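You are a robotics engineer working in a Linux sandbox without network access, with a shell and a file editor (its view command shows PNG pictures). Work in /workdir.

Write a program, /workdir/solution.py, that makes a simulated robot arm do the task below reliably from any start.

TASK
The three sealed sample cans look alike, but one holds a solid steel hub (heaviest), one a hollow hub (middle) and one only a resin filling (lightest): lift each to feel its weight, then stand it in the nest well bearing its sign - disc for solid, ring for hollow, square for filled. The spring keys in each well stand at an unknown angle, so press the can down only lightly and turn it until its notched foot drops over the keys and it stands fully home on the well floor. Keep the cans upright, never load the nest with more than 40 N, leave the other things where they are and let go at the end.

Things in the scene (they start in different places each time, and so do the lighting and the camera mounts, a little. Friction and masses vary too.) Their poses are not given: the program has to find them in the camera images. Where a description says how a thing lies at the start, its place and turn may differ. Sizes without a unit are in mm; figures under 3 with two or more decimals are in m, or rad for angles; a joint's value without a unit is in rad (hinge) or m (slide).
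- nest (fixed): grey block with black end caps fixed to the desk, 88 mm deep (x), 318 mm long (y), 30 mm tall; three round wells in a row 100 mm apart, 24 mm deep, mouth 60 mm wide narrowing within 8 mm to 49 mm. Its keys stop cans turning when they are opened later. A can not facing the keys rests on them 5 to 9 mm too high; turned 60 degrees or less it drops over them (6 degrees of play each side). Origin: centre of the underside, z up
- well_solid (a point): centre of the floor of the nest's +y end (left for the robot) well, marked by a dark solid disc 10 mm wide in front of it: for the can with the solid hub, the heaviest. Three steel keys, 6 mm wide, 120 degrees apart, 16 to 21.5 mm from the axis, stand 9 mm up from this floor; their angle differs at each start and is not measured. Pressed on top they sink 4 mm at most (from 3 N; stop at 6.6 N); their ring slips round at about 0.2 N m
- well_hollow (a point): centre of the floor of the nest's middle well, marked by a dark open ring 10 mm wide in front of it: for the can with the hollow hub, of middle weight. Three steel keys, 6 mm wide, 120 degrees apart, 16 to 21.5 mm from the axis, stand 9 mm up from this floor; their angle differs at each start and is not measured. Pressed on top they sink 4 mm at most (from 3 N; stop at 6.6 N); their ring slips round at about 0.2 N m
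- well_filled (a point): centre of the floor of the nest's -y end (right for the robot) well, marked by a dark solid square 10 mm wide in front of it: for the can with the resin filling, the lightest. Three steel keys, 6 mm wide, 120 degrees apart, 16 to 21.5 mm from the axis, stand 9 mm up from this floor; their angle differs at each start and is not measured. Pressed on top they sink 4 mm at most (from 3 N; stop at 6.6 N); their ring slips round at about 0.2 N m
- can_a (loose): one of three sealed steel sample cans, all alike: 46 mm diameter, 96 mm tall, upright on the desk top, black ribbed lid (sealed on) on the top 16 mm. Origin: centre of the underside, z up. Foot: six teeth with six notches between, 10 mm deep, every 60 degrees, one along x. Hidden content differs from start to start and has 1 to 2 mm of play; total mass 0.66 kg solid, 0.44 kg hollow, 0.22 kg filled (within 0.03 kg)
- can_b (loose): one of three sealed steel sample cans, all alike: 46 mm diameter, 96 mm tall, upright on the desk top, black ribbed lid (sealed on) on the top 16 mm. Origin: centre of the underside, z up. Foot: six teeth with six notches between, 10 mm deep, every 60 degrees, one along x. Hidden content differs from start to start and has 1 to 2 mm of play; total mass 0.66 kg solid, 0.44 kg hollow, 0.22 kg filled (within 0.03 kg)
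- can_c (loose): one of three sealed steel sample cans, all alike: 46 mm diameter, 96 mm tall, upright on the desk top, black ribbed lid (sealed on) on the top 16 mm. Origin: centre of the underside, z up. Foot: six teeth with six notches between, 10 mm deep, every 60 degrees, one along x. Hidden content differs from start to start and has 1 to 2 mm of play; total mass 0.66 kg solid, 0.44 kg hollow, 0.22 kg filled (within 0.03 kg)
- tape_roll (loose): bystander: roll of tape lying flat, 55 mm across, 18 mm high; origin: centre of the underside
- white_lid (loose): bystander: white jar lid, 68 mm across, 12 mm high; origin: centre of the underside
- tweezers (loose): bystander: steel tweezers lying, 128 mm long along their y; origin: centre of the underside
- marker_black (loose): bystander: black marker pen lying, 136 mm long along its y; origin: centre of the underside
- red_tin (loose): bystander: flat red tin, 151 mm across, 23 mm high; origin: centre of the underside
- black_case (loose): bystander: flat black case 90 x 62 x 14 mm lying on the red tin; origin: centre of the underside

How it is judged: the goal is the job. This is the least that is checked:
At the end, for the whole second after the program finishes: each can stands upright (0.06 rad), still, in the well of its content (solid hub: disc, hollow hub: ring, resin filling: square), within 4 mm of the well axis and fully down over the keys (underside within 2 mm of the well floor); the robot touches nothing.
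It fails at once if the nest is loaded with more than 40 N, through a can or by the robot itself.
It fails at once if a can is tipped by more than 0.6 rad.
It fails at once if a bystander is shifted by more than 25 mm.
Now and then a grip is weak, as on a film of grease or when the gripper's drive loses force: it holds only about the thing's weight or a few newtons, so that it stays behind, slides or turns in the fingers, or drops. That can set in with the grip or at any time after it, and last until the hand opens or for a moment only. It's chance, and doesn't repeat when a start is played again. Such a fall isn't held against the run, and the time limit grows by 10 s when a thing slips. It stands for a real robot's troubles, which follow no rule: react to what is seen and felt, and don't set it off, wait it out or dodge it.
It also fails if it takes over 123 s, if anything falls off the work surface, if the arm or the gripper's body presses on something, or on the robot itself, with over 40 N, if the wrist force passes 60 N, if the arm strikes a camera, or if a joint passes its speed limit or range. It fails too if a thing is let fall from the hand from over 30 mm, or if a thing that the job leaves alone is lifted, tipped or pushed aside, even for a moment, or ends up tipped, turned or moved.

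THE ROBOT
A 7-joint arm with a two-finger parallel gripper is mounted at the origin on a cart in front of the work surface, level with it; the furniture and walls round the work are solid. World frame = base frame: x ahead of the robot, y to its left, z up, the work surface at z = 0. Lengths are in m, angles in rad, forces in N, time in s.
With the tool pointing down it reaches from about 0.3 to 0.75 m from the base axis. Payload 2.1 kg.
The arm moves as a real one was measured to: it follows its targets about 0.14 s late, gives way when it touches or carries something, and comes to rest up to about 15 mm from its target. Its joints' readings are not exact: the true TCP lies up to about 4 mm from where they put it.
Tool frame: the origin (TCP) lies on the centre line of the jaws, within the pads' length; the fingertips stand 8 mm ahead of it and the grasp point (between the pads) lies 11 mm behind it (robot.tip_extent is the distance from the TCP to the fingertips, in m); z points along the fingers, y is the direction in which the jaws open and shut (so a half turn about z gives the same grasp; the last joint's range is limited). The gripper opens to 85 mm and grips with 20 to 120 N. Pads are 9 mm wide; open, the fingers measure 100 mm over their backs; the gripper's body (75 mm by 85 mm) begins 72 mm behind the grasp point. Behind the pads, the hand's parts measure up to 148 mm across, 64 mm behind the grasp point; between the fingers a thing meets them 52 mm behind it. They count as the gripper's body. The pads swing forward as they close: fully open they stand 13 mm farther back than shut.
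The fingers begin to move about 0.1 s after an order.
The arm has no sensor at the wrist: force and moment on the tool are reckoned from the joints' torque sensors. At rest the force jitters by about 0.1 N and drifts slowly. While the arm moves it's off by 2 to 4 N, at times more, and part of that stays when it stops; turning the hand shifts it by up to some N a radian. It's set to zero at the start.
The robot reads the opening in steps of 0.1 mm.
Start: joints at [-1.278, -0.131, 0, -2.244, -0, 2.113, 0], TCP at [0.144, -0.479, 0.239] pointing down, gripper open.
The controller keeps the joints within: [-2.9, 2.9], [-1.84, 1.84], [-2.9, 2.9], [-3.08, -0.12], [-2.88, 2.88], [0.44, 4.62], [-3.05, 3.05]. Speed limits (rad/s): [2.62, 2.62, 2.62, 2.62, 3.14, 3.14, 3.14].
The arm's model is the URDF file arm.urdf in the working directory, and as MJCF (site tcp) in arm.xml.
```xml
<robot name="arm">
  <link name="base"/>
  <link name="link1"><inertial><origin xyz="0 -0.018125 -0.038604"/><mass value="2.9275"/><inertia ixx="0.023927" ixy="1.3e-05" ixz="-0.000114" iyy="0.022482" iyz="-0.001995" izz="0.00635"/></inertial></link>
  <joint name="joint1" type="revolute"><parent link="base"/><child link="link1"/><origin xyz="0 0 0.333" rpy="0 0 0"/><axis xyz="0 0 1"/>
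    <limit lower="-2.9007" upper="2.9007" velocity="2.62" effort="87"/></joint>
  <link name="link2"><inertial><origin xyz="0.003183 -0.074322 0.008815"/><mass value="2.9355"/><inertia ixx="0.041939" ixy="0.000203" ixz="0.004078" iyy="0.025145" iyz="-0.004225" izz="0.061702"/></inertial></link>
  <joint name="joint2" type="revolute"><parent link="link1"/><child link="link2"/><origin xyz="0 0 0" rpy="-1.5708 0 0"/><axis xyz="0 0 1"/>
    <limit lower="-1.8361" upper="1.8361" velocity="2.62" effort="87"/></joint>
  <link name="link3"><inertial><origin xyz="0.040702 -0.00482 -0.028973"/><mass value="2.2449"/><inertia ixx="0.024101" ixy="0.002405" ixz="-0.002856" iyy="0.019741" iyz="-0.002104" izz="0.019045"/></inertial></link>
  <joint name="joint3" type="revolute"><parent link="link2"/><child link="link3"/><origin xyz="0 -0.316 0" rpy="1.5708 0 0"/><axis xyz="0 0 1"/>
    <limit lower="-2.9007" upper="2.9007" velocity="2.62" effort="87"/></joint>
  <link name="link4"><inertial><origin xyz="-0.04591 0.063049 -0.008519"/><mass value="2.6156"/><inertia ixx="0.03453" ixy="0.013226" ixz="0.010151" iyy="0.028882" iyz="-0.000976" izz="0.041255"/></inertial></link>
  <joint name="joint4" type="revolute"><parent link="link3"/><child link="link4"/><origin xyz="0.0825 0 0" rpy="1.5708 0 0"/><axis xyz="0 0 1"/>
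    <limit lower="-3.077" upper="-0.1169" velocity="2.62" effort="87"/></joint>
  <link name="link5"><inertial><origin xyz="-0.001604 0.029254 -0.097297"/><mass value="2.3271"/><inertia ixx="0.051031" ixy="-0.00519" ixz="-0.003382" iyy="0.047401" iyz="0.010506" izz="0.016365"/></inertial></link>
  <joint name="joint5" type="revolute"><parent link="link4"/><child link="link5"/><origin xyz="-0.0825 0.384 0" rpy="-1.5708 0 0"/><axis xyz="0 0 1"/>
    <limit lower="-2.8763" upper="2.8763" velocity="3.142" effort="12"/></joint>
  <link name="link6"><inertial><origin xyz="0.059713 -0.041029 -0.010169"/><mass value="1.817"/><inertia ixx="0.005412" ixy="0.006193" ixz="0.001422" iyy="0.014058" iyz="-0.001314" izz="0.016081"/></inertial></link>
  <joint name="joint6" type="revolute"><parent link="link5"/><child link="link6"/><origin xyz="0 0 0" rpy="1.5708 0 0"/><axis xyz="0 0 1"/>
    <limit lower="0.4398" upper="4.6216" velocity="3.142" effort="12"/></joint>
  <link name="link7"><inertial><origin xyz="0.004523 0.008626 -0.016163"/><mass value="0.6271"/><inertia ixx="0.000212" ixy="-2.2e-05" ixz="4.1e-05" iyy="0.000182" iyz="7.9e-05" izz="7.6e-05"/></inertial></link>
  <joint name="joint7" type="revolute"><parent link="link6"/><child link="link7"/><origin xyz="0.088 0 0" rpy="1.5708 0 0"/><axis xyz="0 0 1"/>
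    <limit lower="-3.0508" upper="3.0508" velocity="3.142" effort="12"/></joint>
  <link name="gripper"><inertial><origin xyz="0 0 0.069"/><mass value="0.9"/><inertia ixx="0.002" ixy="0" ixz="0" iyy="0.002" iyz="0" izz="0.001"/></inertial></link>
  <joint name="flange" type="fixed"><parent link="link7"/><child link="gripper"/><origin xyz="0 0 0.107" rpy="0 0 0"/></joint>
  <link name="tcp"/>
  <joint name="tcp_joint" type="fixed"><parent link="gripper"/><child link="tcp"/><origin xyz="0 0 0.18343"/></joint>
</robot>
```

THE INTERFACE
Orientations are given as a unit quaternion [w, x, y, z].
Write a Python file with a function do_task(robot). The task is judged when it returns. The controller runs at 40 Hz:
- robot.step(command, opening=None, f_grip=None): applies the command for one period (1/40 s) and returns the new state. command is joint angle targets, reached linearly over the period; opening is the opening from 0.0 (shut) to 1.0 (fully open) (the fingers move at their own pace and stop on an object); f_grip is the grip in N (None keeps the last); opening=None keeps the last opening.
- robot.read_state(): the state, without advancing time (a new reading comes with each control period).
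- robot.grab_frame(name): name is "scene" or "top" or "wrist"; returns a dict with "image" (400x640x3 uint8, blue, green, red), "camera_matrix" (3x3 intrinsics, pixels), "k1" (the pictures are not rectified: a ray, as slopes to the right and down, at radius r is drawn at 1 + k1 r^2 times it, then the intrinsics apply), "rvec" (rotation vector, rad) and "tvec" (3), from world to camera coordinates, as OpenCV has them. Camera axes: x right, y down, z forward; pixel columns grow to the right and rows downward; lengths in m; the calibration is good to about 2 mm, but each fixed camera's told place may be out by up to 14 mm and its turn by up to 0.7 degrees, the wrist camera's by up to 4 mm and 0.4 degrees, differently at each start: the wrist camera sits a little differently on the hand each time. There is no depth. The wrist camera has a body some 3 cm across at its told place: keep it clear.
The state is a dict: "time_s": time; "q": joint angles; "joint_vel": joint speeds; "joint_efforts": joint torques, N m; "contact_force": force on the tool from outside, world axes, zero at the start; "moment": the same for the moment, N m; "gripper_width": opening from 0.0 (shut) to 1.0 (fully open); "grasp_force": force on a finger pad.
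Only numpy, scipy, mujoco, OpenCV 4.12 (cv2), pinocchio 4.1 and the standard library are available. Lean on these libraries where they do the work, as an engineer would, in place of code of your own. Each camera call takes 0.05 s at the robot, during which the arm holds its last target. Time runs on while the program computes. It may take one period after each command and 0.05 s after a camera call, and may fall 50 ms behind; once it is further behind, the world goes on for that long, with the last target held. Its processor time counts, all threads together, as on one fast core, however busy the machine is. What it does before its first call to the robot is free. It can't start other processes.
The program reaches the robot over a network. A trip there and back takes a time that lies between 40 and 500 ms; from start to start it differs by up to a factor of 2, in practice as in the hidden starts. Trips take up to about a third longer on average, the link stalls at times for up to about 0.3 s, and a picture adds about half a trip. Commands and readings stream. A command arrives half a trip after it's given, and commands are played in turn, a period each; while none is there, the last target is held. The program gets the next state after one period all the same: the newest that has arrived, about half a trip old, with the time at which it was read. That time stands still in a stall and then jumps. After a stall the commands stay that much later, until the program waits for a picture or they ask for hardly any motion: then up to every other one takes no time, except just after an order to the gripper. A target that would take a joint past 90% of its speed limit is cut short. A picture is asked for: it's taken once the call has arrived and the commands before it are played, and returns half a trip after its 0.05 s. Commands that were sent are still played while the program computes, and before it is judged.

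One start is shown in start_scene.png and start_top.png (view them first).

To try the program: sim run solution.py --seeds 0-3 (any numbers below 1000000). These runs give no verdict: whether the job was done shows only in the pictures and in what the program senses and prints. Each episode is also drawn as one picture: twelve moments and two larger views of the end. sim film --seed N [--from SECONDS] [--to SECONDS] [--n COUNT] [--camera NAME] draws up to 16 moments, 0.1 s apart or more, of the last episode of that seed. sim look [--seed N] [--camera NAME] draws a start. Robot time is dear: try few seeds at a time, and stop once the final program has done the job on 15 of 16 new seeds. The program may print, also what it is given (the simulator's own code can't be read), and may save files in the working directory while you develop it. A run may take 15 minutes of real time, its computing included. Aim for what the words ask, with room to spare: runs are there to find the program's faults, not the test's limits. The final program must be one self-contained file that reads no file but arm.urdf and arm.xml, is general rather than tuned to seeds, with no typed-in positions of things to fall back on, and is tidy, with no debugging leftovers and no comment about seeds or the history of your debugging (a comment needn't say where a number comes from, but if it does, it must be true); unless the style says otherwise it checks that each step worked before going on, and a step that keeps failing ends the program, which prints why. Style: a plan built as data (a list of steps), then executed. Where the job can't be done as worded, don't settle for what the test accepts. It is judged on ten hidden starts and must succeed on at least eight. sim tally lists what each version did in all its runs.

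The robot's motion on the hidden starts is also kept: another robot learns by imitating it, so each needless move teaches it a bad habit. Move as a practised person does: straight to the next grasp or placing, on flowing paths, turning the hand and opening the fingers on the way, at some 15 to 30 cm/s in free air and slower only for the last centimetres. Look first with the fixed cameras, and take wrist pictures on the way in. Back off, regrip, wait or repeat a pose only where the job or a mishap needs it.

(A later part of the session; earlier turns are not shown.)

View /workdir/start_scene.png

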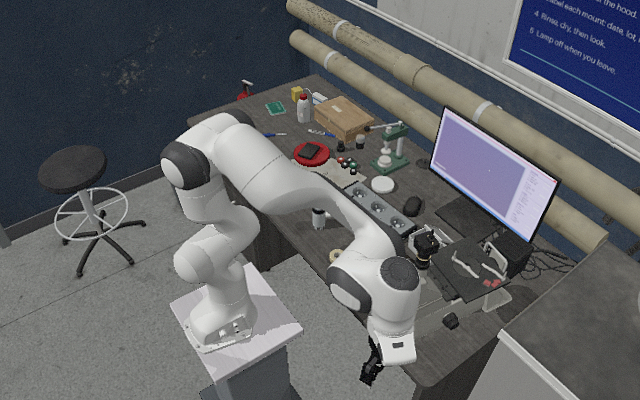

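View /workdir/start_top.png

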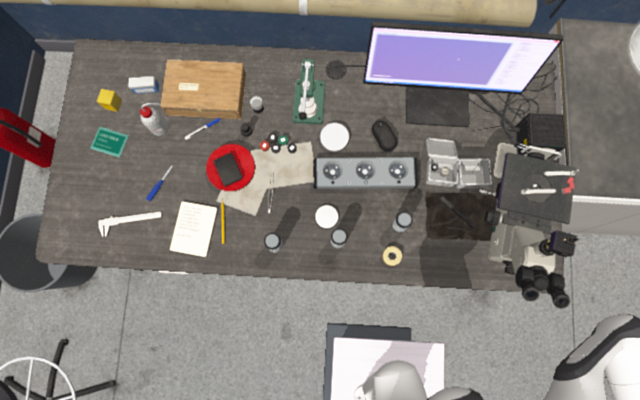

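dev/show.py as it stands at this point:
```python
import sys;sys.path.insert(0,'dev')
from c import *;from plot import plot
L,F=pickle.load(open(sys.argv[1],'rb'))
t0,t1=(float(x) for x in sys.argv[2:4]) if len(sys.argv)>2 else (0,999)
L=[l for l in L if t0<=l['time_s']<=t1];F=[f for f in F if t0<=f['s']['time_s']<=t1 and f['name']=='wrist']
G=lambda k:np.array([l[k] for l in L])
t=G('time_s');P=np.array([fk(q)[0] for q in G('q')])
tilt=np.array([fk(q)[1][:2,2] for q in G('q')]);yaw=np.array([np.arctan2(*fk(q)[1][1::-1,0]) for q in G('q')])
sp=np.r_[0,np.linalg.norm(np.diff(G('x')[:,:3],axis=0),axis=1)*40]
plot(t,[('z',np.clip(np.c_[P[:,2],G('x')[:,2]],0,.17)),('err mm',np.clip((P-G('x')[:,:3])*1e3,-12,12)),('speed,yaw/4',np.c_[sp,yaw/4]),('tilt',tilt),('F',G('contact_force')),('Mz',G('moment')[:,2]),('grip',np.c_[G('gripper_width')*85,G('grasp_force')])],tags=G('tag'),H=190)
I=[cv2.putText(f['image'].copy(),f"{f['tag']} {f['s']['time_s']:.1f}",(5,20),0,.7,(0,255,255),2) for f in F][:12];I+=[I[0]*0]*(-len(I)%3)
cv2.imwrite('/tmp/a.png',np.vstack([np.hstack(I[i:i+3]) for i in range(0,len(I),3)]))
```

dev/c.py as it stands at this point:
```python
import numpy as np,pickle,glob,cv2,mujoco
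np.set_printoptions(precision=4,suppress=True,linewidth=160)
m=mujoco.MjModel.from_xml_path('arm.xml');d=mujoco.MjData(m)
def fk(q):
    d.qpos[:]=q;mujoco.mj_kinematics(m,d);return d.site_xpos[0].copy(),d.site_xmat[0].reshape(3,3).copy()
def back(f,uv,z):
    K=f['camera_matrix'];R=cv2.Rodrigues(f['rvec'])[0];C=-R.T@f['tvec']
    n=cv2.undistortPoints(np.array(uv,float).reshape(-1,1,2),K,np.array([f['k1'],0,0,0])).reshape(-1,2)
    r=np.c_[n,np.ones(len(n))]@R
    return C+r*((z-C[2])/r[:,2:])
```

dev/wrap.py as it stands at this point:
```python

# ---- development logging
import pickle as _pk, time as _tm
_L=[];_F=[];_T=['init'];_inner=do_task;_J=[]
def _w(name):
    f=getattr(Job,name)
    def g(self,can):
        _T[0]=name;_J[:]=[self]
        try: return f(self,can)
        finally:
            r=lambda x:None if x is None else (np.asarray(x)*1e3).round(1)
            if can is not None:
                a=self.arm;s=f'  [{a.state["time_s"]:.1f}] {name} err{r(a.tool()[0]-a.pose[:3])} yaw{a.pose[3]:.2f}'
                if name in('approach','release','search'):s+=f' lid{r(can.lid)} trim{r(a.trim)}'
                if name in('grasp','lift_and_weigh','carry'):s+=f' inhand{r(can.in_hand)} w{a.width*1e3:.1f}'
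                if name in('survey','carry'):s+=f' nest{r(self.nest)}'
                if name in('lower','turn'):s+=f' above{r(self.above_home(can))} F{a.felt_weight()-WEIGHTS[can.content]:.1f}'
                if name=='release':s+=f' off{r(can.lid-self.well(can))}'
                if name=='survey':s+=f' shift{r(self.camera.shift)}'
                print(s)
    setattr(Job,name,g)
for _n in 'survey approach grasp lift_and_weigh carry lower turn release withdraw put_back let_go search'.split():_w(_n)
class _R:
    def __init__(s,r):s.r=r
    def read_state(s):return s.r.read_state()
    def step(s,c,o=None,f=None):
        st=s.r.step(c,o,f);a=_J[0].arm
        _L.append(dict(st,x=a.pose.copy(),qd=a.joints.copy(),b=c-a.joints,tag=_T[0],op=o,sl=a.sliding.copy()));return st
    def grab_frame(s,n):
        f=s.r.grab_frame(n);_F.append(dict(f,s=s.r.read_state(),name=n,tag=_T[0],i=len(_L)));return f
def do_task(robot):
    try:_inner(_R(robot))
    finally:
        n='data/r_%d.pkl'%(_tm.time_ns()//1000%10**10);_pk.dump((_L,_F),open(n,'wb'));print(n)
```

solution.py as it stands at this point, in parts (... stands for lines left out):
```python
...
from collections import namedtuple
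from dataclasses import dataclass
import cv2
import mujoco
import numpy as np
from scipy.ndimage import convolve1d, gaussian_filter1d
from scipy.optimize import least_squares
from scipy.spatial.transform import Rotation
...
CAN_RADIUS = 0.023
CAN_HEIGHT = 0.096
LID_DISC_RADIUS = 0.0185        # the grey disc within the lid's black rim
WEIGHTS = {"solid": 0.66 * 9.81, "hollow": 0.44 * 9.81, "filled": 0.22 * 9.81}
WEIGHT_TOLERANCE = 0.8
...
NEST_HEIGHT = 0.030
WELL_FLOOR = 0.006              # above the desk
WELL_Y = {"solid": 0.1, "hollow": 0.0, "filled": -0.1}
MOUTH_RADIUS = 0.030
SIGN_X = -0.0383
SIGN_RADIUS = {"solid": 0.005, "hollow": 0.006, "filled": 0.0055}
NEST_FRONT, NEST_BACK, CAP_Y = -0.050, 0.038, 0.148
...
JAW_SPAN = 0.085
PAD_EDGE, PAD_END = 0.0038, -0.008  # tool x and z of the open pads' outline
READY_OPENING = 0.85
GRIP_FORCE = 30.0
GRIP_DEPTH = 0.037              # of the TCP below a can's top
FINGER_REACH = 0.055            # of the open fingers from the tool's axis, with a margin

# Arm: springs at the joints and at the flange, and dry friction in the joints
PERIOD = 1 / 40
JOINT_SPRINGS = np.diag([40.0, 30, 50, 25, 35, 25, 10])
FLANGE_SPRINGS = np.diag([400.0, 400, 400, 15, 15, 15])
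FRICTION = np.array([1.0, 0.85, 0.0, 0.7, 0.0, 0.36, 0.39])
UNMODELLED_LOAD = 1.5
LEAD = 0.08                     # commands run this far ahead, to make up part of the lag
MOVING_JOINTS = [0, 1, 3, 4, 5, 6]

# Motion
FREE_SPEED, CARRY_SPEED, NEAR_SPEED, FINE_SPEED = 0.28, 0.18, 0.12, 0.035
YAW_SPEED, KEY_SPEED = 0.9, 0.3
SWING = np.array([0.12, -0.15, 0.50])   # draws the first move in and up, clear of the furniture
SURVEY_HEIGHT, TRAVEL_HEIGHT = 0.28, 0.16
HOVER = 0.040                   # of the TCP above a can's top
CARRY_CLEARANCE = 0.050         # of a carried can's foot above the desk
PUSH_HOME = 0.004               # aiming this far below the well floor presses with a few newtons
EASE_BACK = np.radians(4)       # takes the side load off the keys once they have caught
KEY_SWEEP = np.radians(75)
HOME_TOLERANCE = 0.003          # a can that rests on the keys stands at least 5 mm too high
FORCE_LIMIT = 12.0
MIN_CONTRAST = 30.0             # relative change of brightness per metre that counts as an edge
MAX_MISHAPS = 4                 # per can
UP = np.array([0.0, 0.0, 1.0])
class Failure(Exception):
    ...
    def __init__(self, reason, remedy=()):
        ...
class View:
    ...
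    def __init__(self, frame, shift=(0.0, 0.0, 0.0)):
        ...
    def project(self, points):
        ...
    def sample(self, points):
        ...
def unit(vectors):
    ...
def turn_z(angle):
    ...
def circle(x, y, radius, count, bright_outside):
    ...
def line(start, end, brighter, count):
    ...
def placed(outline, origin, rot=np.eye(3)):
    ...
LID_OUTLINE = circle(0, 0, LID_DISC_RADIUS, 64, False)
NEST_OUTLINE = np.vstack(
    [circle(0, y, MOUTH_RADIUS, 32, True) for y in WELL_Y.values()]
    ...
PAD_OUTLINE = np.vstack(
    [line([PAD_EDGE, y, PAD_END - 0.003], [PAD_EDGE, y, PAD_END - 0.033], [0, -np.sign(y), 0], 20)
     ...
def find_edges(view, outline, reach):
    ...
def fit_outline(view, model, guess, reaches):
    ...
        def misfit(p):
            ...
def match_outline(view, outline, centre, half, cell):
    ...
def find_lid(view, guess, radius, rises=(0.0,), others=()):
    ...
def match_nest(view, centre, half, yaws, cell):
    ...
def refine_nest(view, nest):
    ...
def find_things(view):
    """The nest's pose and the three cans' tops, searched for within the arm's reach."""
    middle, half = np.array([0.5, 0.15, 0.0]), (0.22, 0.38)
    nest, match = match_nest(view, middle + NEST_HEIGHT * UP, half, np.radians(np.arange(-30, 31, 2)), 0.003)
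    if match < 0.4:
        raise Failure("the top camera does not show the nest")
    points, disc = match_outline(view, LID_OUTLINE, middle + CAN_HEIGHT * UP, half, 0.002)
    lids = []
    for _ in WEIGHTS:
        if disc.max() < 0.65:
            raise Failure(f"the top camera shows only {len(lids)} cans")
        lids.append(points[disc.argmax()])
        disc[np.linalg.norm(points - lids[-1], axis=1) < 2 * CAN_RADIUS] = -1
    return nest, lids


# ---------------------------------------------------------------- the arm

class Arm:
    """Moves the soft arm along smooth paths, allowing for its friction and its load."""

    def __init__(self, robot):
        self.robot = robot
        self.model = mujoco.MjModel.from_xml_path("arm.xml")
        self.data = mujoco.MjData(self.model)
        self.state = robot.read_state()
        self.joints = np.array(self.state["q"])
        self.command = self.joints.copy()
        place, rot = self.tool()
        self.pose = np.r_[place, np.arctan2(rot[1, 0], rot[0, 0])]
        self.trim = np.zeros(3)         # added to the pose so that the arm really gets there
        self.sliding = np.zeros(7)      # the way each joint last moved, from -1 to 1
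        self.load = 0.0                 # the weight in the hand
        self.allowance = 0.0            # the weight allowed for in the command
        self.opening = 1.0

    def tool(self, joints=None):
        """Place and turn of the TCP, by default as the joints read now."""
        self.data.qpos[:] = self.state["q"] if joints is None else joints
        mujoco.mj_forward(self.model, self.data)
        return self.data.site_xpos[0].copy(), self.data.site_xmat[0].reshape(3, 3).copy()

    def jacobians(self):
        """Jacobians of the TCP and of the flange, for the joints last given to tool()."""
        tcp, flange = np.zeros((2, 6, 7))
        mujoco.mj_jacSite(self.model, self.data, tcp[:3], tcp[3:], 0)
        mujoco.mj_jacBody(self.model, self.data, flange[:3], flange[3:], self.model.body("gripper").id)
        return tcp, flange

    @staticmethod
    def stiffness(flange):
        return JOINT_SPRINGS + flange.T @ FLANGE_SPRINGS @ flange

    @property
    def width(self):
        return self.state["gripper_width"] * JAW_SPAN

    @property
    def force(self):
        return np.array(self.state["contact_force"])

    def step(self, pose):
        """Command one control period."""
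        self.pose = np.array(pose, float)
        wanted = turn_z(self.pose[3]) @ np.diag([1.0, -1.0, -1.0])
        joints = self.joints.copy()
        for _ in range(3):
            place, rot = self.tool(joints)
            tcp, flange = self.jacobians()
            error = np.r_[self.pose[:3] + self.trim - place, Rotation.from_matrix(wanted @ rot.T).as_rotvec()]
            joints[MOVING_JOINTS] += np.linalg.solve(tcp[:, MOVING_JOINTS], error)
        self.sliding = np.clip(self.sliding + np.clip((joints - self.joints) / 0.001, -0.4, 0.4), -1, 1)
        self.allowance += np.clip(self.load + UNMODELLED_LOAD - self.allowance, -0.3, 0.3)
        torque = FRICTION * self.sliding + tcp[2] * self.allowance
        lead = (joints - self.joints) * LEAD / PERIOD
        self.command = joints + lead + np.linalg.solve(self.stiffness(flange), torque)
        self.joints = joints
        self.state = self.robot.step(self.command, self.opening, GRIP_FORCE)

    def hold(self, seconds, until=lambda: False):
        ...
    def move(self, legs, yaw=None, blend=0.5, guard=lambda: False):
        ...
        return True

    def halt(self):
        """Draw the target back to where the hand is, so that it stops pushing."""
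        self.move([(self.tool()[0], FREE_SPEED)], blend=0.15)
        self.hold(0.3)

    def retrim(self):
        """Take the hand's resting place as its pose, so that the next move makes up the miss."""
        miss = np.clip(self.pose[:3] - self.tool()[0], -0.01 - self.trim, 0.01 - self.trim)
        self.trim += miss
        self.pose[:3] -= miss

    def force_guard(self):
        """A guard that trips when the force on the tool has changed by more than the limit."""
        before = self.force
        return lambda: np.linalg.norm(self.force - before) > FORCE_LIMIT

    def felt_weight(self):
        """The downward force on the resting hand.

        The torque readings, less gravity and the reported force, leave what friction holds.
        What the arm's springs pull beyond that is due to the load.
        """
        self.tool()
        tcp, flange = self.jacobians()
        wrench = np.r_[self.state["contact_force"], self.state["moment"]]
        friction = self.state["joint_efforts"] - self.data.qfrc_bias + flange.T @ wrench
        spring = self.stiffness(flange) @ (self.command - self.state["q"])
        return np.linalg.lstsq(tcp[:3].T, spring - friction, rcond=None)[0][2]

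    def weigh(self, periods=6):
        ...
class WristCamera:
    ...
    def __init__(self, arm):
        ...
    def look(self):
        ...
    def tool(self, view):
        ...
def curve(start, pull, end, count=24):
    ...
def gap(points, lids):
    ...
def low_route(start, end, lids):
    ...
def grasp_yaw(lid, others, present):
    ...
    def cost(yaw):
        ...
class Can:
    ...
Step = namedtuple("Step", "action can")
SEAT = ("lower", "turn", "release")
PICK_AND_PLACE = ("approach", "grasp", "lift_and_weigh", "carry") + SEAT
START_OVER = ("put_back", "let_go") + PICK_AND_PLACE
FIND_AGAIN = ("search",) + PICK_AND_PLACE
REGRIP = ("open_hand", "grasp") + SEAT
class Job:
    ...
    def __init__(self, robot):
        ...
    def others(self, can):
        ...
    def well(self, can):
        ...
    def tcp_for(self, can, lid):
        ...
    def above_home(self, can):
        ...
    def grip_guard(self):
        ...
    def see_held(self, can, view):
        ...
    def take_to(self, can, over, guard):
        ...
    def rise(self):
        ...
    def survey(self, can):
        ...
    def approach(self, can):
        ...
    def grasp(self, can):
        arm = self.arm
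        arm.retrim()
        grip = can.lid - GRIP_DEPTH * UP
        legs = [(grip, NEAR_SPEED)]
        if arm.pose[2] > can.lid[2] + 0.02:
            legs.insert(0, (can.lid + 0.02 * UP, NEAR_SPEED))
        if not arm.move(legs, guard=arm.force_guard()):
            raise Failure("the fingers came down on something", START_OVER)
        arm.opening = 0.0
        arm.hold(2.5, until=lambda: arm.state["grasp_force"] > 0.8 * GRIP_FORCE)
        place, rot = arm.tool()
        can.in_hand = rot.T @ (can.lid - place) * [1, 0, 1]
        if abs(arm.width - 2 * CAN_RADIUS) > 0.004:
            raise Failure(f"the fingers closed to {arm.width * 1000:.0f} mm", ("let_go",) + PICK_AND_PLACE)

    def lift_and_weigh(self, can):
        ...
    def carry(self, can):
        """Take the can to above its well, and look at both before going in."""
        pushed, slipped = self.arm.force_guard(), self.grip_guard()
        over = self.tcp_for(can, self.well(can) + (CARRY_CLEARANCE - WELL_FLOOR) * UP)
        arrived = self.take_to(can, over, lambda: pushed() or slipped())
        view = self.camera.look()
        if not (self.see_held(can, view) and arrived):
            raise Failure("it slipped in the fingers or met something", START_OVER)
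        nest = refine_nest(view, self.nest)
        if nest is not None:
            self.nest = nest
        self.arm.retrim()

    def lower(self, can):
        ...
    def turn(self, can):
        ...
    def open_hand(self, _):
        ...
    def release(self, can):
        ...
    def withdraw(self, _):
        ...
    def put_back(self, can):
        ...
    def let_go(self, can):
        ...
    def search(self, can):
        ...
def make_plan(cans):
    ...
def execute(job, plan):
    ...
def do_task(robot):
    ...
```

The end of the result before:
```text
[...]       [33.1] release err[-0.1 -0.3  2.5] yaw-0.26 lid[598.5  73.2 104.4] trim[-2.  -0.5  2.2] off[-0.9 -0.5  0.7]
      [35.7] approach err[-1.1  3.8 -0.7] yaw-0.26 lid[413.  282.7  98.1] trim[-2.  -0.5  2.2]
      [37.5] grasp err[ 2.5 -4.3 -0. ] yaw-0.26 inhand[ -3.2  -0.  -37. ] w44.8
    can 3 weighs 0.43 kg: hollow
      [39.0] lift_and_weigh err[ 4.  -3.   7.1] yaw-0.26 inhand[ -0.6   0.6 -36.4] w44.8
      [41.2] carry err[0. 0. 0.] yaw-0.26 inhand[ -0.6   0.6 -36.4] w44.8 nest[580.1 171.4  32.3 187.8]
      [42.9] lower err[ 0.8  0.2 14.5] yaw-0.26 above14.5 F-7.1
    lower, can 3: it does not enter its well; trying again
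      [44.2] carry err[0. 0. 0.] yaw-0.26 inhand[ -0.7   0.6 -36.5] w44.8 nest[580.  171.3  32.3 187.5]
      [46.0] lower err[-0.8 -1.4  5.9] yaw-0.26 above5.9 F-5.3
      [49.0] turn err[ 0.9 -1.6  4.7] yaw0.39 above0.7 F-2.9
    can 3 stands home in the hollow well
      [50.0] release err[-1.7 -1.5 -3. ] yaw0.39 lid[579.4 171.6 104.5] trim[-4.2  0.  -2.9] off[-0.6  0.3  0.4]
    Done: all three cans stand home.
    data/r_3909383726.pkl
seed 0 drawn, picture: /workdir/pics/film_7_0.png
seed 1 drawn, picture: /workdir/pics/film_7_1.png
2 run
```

```bash
cd /workdir; python dev/show.py data/r_3909383726.pkl 18 51
```

View /tmp/p.png

View /workdir/pics/film_7_1.png

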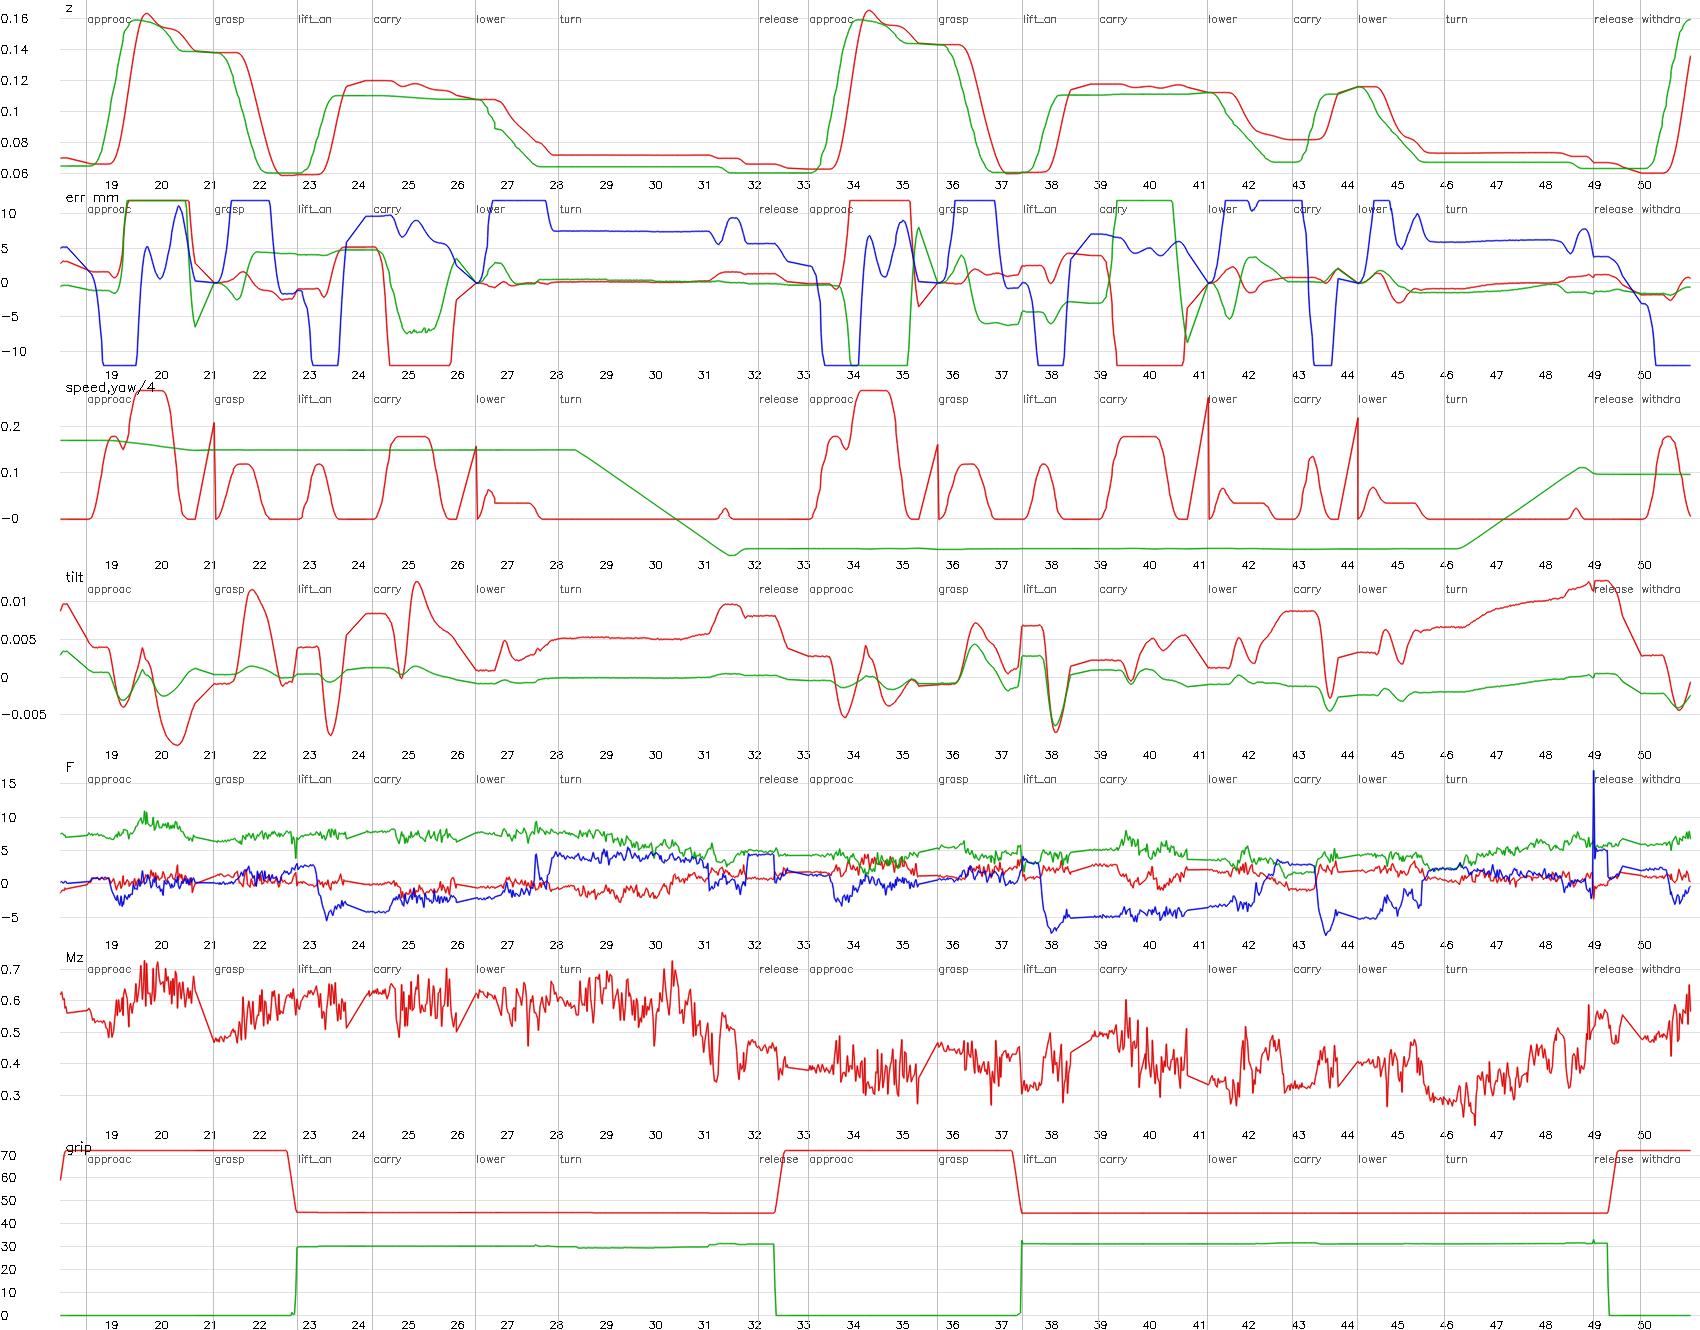

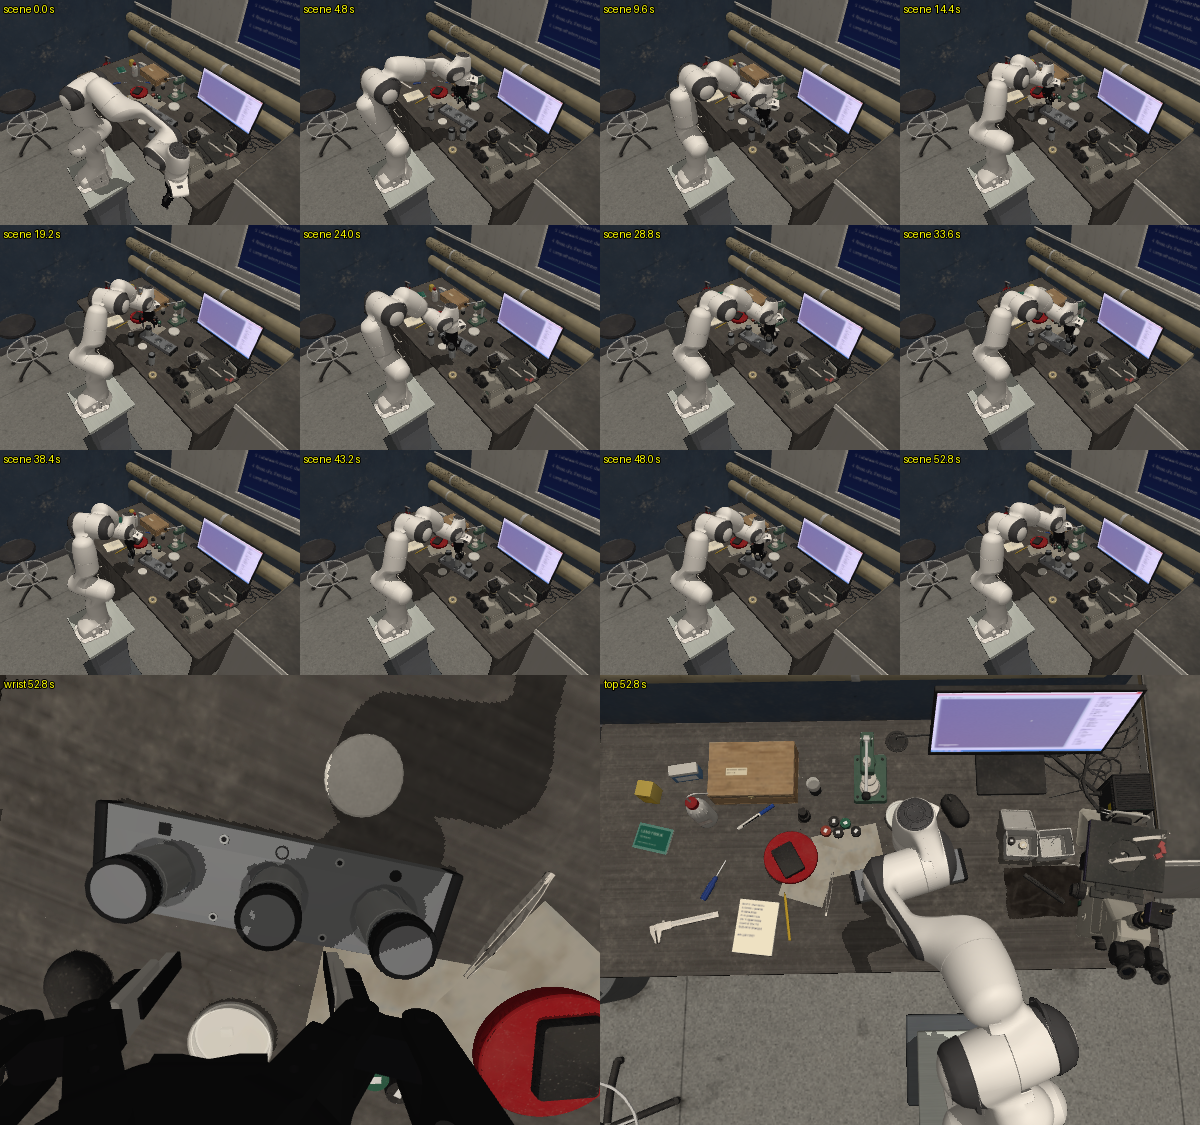

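```bash
cd /workdir; cat > dev/fr.py <<'E'
import sys;sys.path.insert(0,'dev')
from c import *
from scipy.ndimage import gaussian_filter1d as gf
for fn in sys.argv[1:]:
    L,F=pickle.load(open(fn,'rb'));L=[l for i,l in enumerate(L) if i and l['time_s']>L[i-1]['time_s']]
    G=lambda k:np.array([l[k] for l in L]);t=G('time_s');V=G('joint_vel');A=gf(np.gradient(V,t,axis=0),1,axis=0);R=[];Z=[]
    for l,a in zip(L,A):
        d.qpos[:]=l['q'];d.qvel[:]=l['joint_vel'];mujoco.mj_forward(m,d);J=np.zeros((6,7));mujoco.mj_jacBody(m,d,J[:3],J[3:],8)
        Ma=np.zeros(7);mujoco.mj_mulM(m,d,Ma,a)
        R.append(l['joint_efforts']-d.qfrc_bias+J.T@np.r_[l['contact_force'],l['moment']]-Ma);Z.append(J[2])
    R=np.array(R);Z=np.array(Z);print(fn)
    for j in range(7):
        k=(abs(V[:,j])>.015)&np.isin(G('tag'),['survey','approach','grasp','withdraw','go','hov','dn','up','nest','yaw'])
        if k.sum()<10:continue
        X=np.c_[np.sign(V[k,j]),V[k,j],Z[k,j] if j in(1,3) else np.ones(k.sum())];c=np.linalg.lstsq(X,R[k,j],rcond=None)[0];print(' j',j+1,k.sum(),c,(X@c-R[k,j]).std().round(2))
    print(' q3,q5 range',G('q')[:,[2,4]].min(0),G('q')[:,[2,4]].max(0))
E
python dev/fr.py data/e1_103.pkl data/r_39*.pkl
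```

```text
data/e1_103.pkl
 j 1 307 [ 1.0742  0.0383 -0.2581] 0.21
 j 2 421 [ 1.3639 -0.2339  2.3144] 0.23
 j 3 63 [ 0.0795  4.1655 -0.1225] 0.23
 j 4 380 [0.8022 0.0731 1.0277] 0.22
 j 6 413 [ 0.3818 -0.2764 -0.0109] 0.06
 j 7 470 [ 0.3947 -0.0526  0.0046] 0.02
 q3,q5 range [-0.0118 -0.0001] [0.0186 0.0001]
data/r_3901556433.pkl
 j 1 227 [ 0.9047  0.2521 -0.2923] 0.36
 j 2 399 [1.3327 0.1599 2.289 ] 0.42
 j 3 20 [-0.4519 41.78   -0.3627] 0.16
 j 4 350 [ 0.8585 -0.1242  0.9229] 0.37
 j 6 422 [ 0.3492 -0.1332 -0.0195] 0.11
 j 7 273 [ 0.4004 -0.0583  0.0114] 0.02
 q3,q5 range [-0.0102 -0.0001] [0.0105 0.0001]
data/r_3909383726.pkl
 j 1 282 [ 0.9856  0.1249 -0.2503] 0.36
 j 2 419 [1.2974 0.2154 2.3177] 0.42
 j 3 20 [ 0.3149 -5.3376 -0.0663] 0.35
 j 4 371 [0.7917 0.0459 0.8855] 0.36
 j 6 445 [ 0.3649 -0.1419 -0.0216] 0.1
 j 7 300 [ 0.3909 -0.0126  0.0045] 0.02
 q3,q5 range [-0.0108 -0.0001] [0.0105 0.0001]
```

```bash
cd /workdir; cat > dev/model.py <<'E'
import numpy as np,mujoco
class Model:
    """My own model of the arm, identified from the logs."""
    def __init__(s,q,fr=(1.05,1.33,.6,.82,.6,.37,.39),bias=(-.26,-1.05,-.15,.45,0,-.02,0),ds=1.):
        s.m=mujoco.MjModel.from_xml_path('arm.xml');s.m.opt.timestep=.0025;s.d=mujoco.MjData(s.m);s.d.qpos[:]=q;s.fr=np.array(fr);s.bias=np.array(bias);s.c=np.array(q);s.ds=ds;s.load=0
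        s.m.dof_frictionloss[:]=fr;s.m.dof_solimp[:]=[.9999,.9999,.001,.5,2];s.m.dof_solref[:]=[.005,1];s.J=np.zeros((6,7));mujoco.mj_forward(s.m,s.d)
    def step(s,c):
        m,d,J=s.m,s.d,s.J
        for k in range(10):
            t=s.c+(c-s.c)*(k+1)/10;mujoco.mj_step1(m,d);mujoco.mj_jacBody(m,d,J[:3],J[3:],8)
            K=np.diag([40,30,50,25,35,25,10.])+J.T@np.diag([400,400,400,15,15,15.])@J
            D=s.ds*(np.diag([4,6,5,5,3,2,1.])+J.T@np.diag([37,37,37,2,2,2.])@J)
            d.qfrc_applied[:]=K@(t-d.qpos)-D@d.qvel+d.qfrc_bias-s.bias-J[2]*s.load;mujoco.mj_step2(m,d)
        s.c=np.array(c);return d.qpos.copy()
E
cat > /tmp/t8.py <<'E'
import sys;sys.path.insert(0,'dev')
from c import *;from model import Model
from scipy.optimize import least_squares
runs=[]
for fn in ['data/e1_103.pkl','data/r_3901556433.pkl','data/r_3909383726.pkl']:
    L,F=pickle.load(open(fn,'rb'))
    if 'e1' in fn: runs.append((F[1]['s']['q'],L,{f['i'] for f in F},[i for i in range(25,len(L)-1) if abs(L[i]['qd']-L[i-22]['qd']).max()<1e-6 and abs(L[i+1]['qd']-L[i]['qd']).max()>1e-9]))
    else:
        st=[i for i in range(1,len(L)) if L[i]['tag']=='approach' and L[i-1]['tag']!='approach']
        for a in st:
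            b=next(i for i in range(a,len(L)) if L[i]['tag']=='grasp' and L[i]['op']==0)+3;g=next(i for i in range(a,len(L)) if L[i]['tag']=='grasp')
            runs.append((L[a+2]['q'],L[a:b+8],{g-a},[g-a+5,b-a+6]))
def res(p,pr=False):
    o=[]
    for q,L,pics,idx in runs:
        M=Model(q,fr=[p[0],p[1],p[2],p[3],.6,p[4],.39],bias=[p[5],p[6],p[7],p[8],0,p[9],0],ds=p[10]);M.c=L[0]['qd']+L[0]['b']
        for i,l in enumerate(L):
            if i in pics:
                for k in range(10):M.step(M.c)
            q=M.step(l['qd']+l['b'])
            if i in idx:
                o.append((q-l['q'])[[0,1,2,3,5]]*1e3)
                if pr:print(l['tag'],o[-1].round(1),((fk(q)[0]-fk(l['q'])[0])*1e3).round(1))
    return np.ravel(o)
p=np.array([1.05,1.33,.6,.82,.37,-.26,-1.05,-.15,.45,-.02,1]);print(res(p).std())
f=least_squares(res,p,diff_step=.03,loss='soft_l1',max_nfev=12);print(f.x,res(f.x,True).std())
E
time python /tmp/t8.py
```

```text
3.643684951056547
go [  7.7   0.4 -12.1   3.   -2.2] [ 0.7 -1.6  1. ]
hov [ 0.3  0.7  0.3  2.3 -1.2] [0.6 0.3 0.5]
dn [ 0.3  0.2  0.3  1.2 -0.5] [0.4 0.3 0.3]
up [0.2 0.8 0.3 0.7 0.5] [ 0.3  0.3 -0.1]
hov [-1.  -0.   0.   1.  -0.2] [ 0.5 -0.4  0.4]
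dn [-1.  -0.3 -0.   0.9 -0.8] [ 0.4 -0.4  0.4]
up [-0.9  0.1 -0.   0.2  0.3] [ 0.3 -0.4  0.1]
hov [ 0.2 -1.8 -0.4 -0.1 -0.6] [ 0.1 -0.   0.8]
dn [ 0.2 -0.2 -0.3 -0.5  0.4] [-0.  -0.1 -0. ]
up [ 0.2 -1.3 -0.4 -0.5 -0. ] [ 0.  -0.1  0.5]
yaw [-0.1 -1.3 -0.3 -0.5 -0. ] [ 0.1 -0.2  0.5]
yaw [-0.  -1.3 -0.3 -0.5  0. ] [ 0.1 -0.2  0.5]
grasp [-1.7 -0.1  0.   0.9 -0.5] [ 0.3 -0.7  0.3]
grasp [ 0.6  0.4 -0.  -0.2  1. ] [ 0.   0.3 -0.2]
grasp [-0.   0.5  1.   0.8  0.1] [0.3 0.5 0.1]
grasp [-1.9 -0.2  1.  -0.9  1.1] [-0.1 -0.4 -0.1]
grasp [ 1.1 -1.9  0.6 -0.2 -0.7] [-0.4  0.8  0.8]
grasp [ 0.9 -1.6  0.6 -1.2  0.3] [-0.5  0.7  0.4]
grasp [ 0.1 -0.3 -0.1  0.7 -0.4] [0.3 0.  0.4]
grasp [ 0.   0.4 -0.  -0.5  1.9] [ 0.1 -0.  -0.2]
grasp [-2.3  1.7  1.7  1.5  0.1] [ 0.5 -0.3 -0.1]
grasp [-2.2  1.6  1.8 -0.4  2.3] [ 0.  -0.2 -0.6]
grasp [ 2.3 -2.7  0.5 -0.4 -1.1] [-0.8  1.1  1.1]
grasp [ 1.7 -0.4  0.8 -1.7  1.9] [-0.9  0.9 -0.2]
[ 1.2607  1.487   0.5901  0.9884  0.3612 -0.1776 -1.116   0.1028  0.2212  0.0042  1.0224] 1.6586069046781298

real	0m59.954s
user	1m0.462s
sys	0m0.092s
```

```bash
cd /workdir; python - <<'E'
s=open('solution.py').read()
def rep(a,b):
    global s
    assert s.count(a)==1,a
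    s=s.replace(a,b)
def between(a,b,new):
    global s
    i=s.index(a);j=s.index(b,i);s=s[:i]+new+s[j:]
between('# Arm: springs','MOVING_JOINTS','''# Arm: springs and dampers at the joints and at the flange, and dry friction in the joints
PERIOD = 1 / 40
SPRINGS = (40, 30, 50, 25, 35, 25, 10), (400, 400, 400, 15, 15, 15)
DAMPERS = (4, 6, 5, 5, 3, 2, 1), (37, 37, 37, 2, 2, 2)
FRICTION = np.array([1.1, 1.35, 0.0, 0.85, 0.0, 0.35, 0.38])
TORQUE_BIAS = np.array([-0.2, -1.1, 0.0, 0.3, 0.0, 0.0, 0.0])
ANTICIPATION = 0.8              # share of the damping and inertia that is made up for
''')
rep('''class Arm:
''','''def in_joints(gains, flange):
    """Joint-space matrix of gains that act at the joints and at the flange."""
    return np.diag(gains[0]) + flange.T @ np.diag(gains[1]) @ flange


class Arm:
''')
between('    @staticmethod\n    def stiffness','    @property\n    def width','')
rep("        self.trim = np.zeros(3)         # added to the pose so that the arm really gets there\n","        self.rates = np.zeros(7)\n")
rep('self.pose[:3] + self.trim - place','self.pose[:3] - place')
between('        self.sliding = np.clip(','        self.state = self.robot.step','''        rates, push = (joints - self.joints) / PERIOD, np.zeros(7)
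        mujoco.mj_mulM(self.model, self.data, push, (rates - self.rates) / PERIOD)
        push += in_joints(DAMPERS, flange) @ rates
        self.sliding = np.clip(self.sliding + np.clip((joints - self.joints) / 0.001, -0.4, 0.4), -1, 1)
        self.allowance += np.clip(self.load - self.allowance, -0.3, 0.3)
        torque = ANTICIPATION * push + FRICTION * self.sliding + TORQUE_BIAS + tcp[2] * self.allowance
        self.joints, self.rates = joints, rates
        self.command = joints + np.linalg.solve(in_joints(SPRINGS, flange), torque)
''')
between('    def retrim','    def force_guard','''    def rebase(self):
        """Plan on from where the hand has come to rest, so that the next move makes up the miss."""
        self.pose[:3] = self.tool()[0]
        self.joints[2] = self.state["q"][2]
        self.joints = self.solve(self.pose)
        self.rates = np.zeros(7)

''')
between('    def step(self, pose):','        rates, push','''    def solve(self, pose):
        """Joint angles for a pose close to the present one."""
        wanted = turn_z(pose[3]) @ np.diag([1.0, -1.0, -1.0])
        joints = self.joints.copy()
        for _ in range(3):
            place, rot = self.tool(joints)
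            error = np.r_[pose[:3] - place, Rotation.from_matrix(wanted @ rot.T).as_rotvec()]
            joints[MOVING_JOINTS] += np.linalg.solve(self.jacobians()[0][:, MOVING_JOINTS], error)
        return joints

    def step(self, pose):
        """Command one control period."""
        self.pose = np.array(pose, float)
        joints = self.solve(self.pose)
        tcp, flange = self.jacobians()
''')
rep('self.stiffness(flange) @ (self.command','in_joints(SPRINGS, flange) @ (self.command')
s=s.replace('arm.retrim()','arm.rebase()')
rep('''        self.move([(self.tool()[0], FREE_SPEED)], blend=0.15)
        self.hold(0.3)
''','''        self.rates = np.zeros(7)
        self.move([(self.tool()[0], NEAR_SPEED)], blend=0.3)
        self.hold(0.2)
''')
open('solution.py','w').write(s)
E
sed -i "s/ trim{r(a.trim)}//" dev/wrap.py
cat > dev/tune.py <<'E'
import sys;sys.path[:0]=['.','dev']
import solution as S,numpy as np
from model import Model
np.set_printoptions(precision=1,suppress=True,linewidth=150)
class R:
    def __init__(s,rng):
        s.M=Model(np.array([-1.278,-.131,0,-2.244,0,2.113,0]),fr=np.array([1.2,1.45,.59,.95,.6,.36,.39])*rng.uniform(.92,1.08,7),bias=[-.18,-1.12,.1,.25,0,0,0]);s.C=[]
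    def read_state(s):return dict(q=s.M.d.qpos.copy())
    def step(s,c,*a):s.C.append(c);s.M.step(c);return s.read_state()
def trial(rebase):
    rng=np.random.default_rng(0);E={k:[] for k in('hover','grasp','lift','over','mouth')}
    for n in range(4):
        r=R(rng);a=S.Arm(r);err=lambda k:E[k].append((a.tool()[0]-a.pose[:3])*1e3)
        def pic():
            a.hold(.2)
            for i in range(5):r.M.step(a.command)
        a.move([(p,.28) for p in S.curve(a.pose[:3],S.SWING,np.array([.45,0,.28]))],0,.8);pic()
        for k in range(3):
            h=np.array([rng.uniform(.36,.52),.17*k+rng.uniform(-.04,.04),.136]);w=np.array([rng.uniform(.55,.62),rng.uniform(0,.3),.11]);top=np.r_[a.pose[:2],.16]
            a.move([(top,.18)]+[(p,.28) for p in S.curve(top,np.r_[h[:2],.16],h)] if k else [(h,.18)],rng.uniform(-.6,.6));pic();err('hover')
            if rebase:a.rebase()
            a.move([(h-.02*S.UP,.12),(h-.077*S.UP,.12)]);a.hold(.3);err('grasp')
            a.load=r.M.load=4.3;a.move([(h-.027*S.UP,.12)],blend=.4);pic();err('lift')
            a.move([(w,.18)]);pic();err('over')
            if rebase:a.rebase()
            a.move([(w-.014*S.UP,.07),(w-.03*S.UP,.035)],blend=.3);a.hold(.1);err('mouth');a.load=r.M.load=0;a.hold(.5)
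    print('   ',*[f'{k} {np.sqrt((np.array(v)**2).mean(0))} mx {abs(np.array(v))[:,:2].max():.1f}' for k,v in E.items()],'cmd rate',abs(np.diff(r.C,axis=0)).max()*40)
F0=S.FRICTION.copy()
for ant,fs in((0,1),(.5,1),(.8,1),(1,1),(.8,.8),(1,1.1)):
    S.ANTICIPATION=ant;S.FRICTION=F0*fs;print(ant,fs);trial(0);trial(1)
E
time python dev/tune.py
```

```text
0 1
    hover [1.9 2.1 2.5] mx 3.0 grasp [2.4 1.5 3.3] mx 3.1 lift [1.5 2.5 4.4] mx 3.7 over [1.  2.3 1.1] mx 3.0 mouth [0.4 1.9 0.8] mx 2.6 cmd rate 0.9691941382575742
    hover [1.9 2.  2.5] mx 3.0 grasp [1.6 0.9 3.3] mx 2.5 lift [1.8 0.6 4.4] mx 2.3 over [1.  2.5 1.1] mx 3.4 mouth [0.2 0.3 0.8] mx 0.6 cmd rate 0.9691941382575742
0.5 1
    hover [1.  1.2 1.1] mx 1.8 grasp [1.2 1.  1.2] mx 1.8 lift [0.9 1.5 1.9] mx 2.5 over [0.4 1.3 0.4] mx 2.1 mouth [0.3 1.3 0.2] mx 2.2 cmd rate 1.0072736170636531
    hover [1.  1.2 1.1] mx 1.8 grasp [0.7 0.4 1.2] mx 1.0 lift [1.  0.5 1.9] mx 1.3 over [0.4 1.2 0.4] mx 1.9 mouth [0.1 0.5 0.2] mx 1.0 cmd rate 1.0072730699516974
0.8 1
    hover [0.5 0.4 0.4] mx 1.0 grasp [0.3 0.4 0.2] mx 0.7 lift [0.5 0.6 0.8] mx 1.2 over [0.2 0.4 0.2] mx 0.8 mouth [0.2 0.4 0.3] mx 0.9 cmd rate 1.2148071666203641
    hover [0.5 0.4 0.4] mx 1.0 grasp [0.3 0.4 0.2] mx 0.7 lift [0.5 0.6 0.8] mx 1.2 over [0.2 0.4 0.2] mx 0.7 mouth [0.2 0.4 0.3] mx 0.8 cmd rate 1.214806603494889
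1 1
    hover [0.4 0.4 0.4] mx 0.8 grasp [0.3 0.2 0.2] mx 0.4 lift [0.3 0.2 1.2] mx 0.6 over [0.4 0.3 0.2] mx 0.7 mouth [0.2 0.3 0.3] mx 0.6 cmd rate 1.353162866324844
    hover [0.4 0.4 0.4] mx 0.7 grasp [0.3 0.2 0.2] mx 0.4 lift [0.3 0.2 1.2] mx 0.6 over [0.4 0.2 0.2] mx 0.7 mouth [0.2 0.3 0.3] mx 0.5 cmd rate 1.353162789640141
0.8 0.8
    hover [1.  0.8 1. ] mx 1.6 grasp [0.2 0.8 0.9] mx 1.4 lift [0.9 0.8 0.4] mx 1.4 over [0.9 0.8 0.7] mx 1.5 mouth [0.2 0.7 1.2] mx 1.3 cmd rate 1.172571542404608
    hover [1.  0.8 1. ] mx 1.6 grasp [0.2 0.8 0.9] mx 1.4 lift [0.9 0.8 0.4] mx 1.4 over [0.9 0.8 0.7] mx 1.5 mouth [0.3 0.7 1.2] mx 1.3 cmd rate 1.1725715452266527
1 1.1
    hover [0.8 0.3 0.7] mx 1.3 grasp [0.3 0.3 0.5] mx 0.6 lift [0.2 0.3 1.8] mx 0.6 over [0.8 0.5 0.2] mx 1.1 mouth [0.3 0.5 0.3] mx 0.9 cmd rate 1.3742806784327044
    hover [0.8 0.3 0.7] mx 1.3 grasp [0.3 0.4 0.5] mx 0.6 lift [0.2 0.4 1.8] mx 0.7 over [0.8 0.5 0.2] mx 1.1 mouth [0.3 0.5 0.3] mx 0.9 cmd rate 1.3742816798402657

real	0m27.081s
user	0m27.609s
sys	0m0.048s
```

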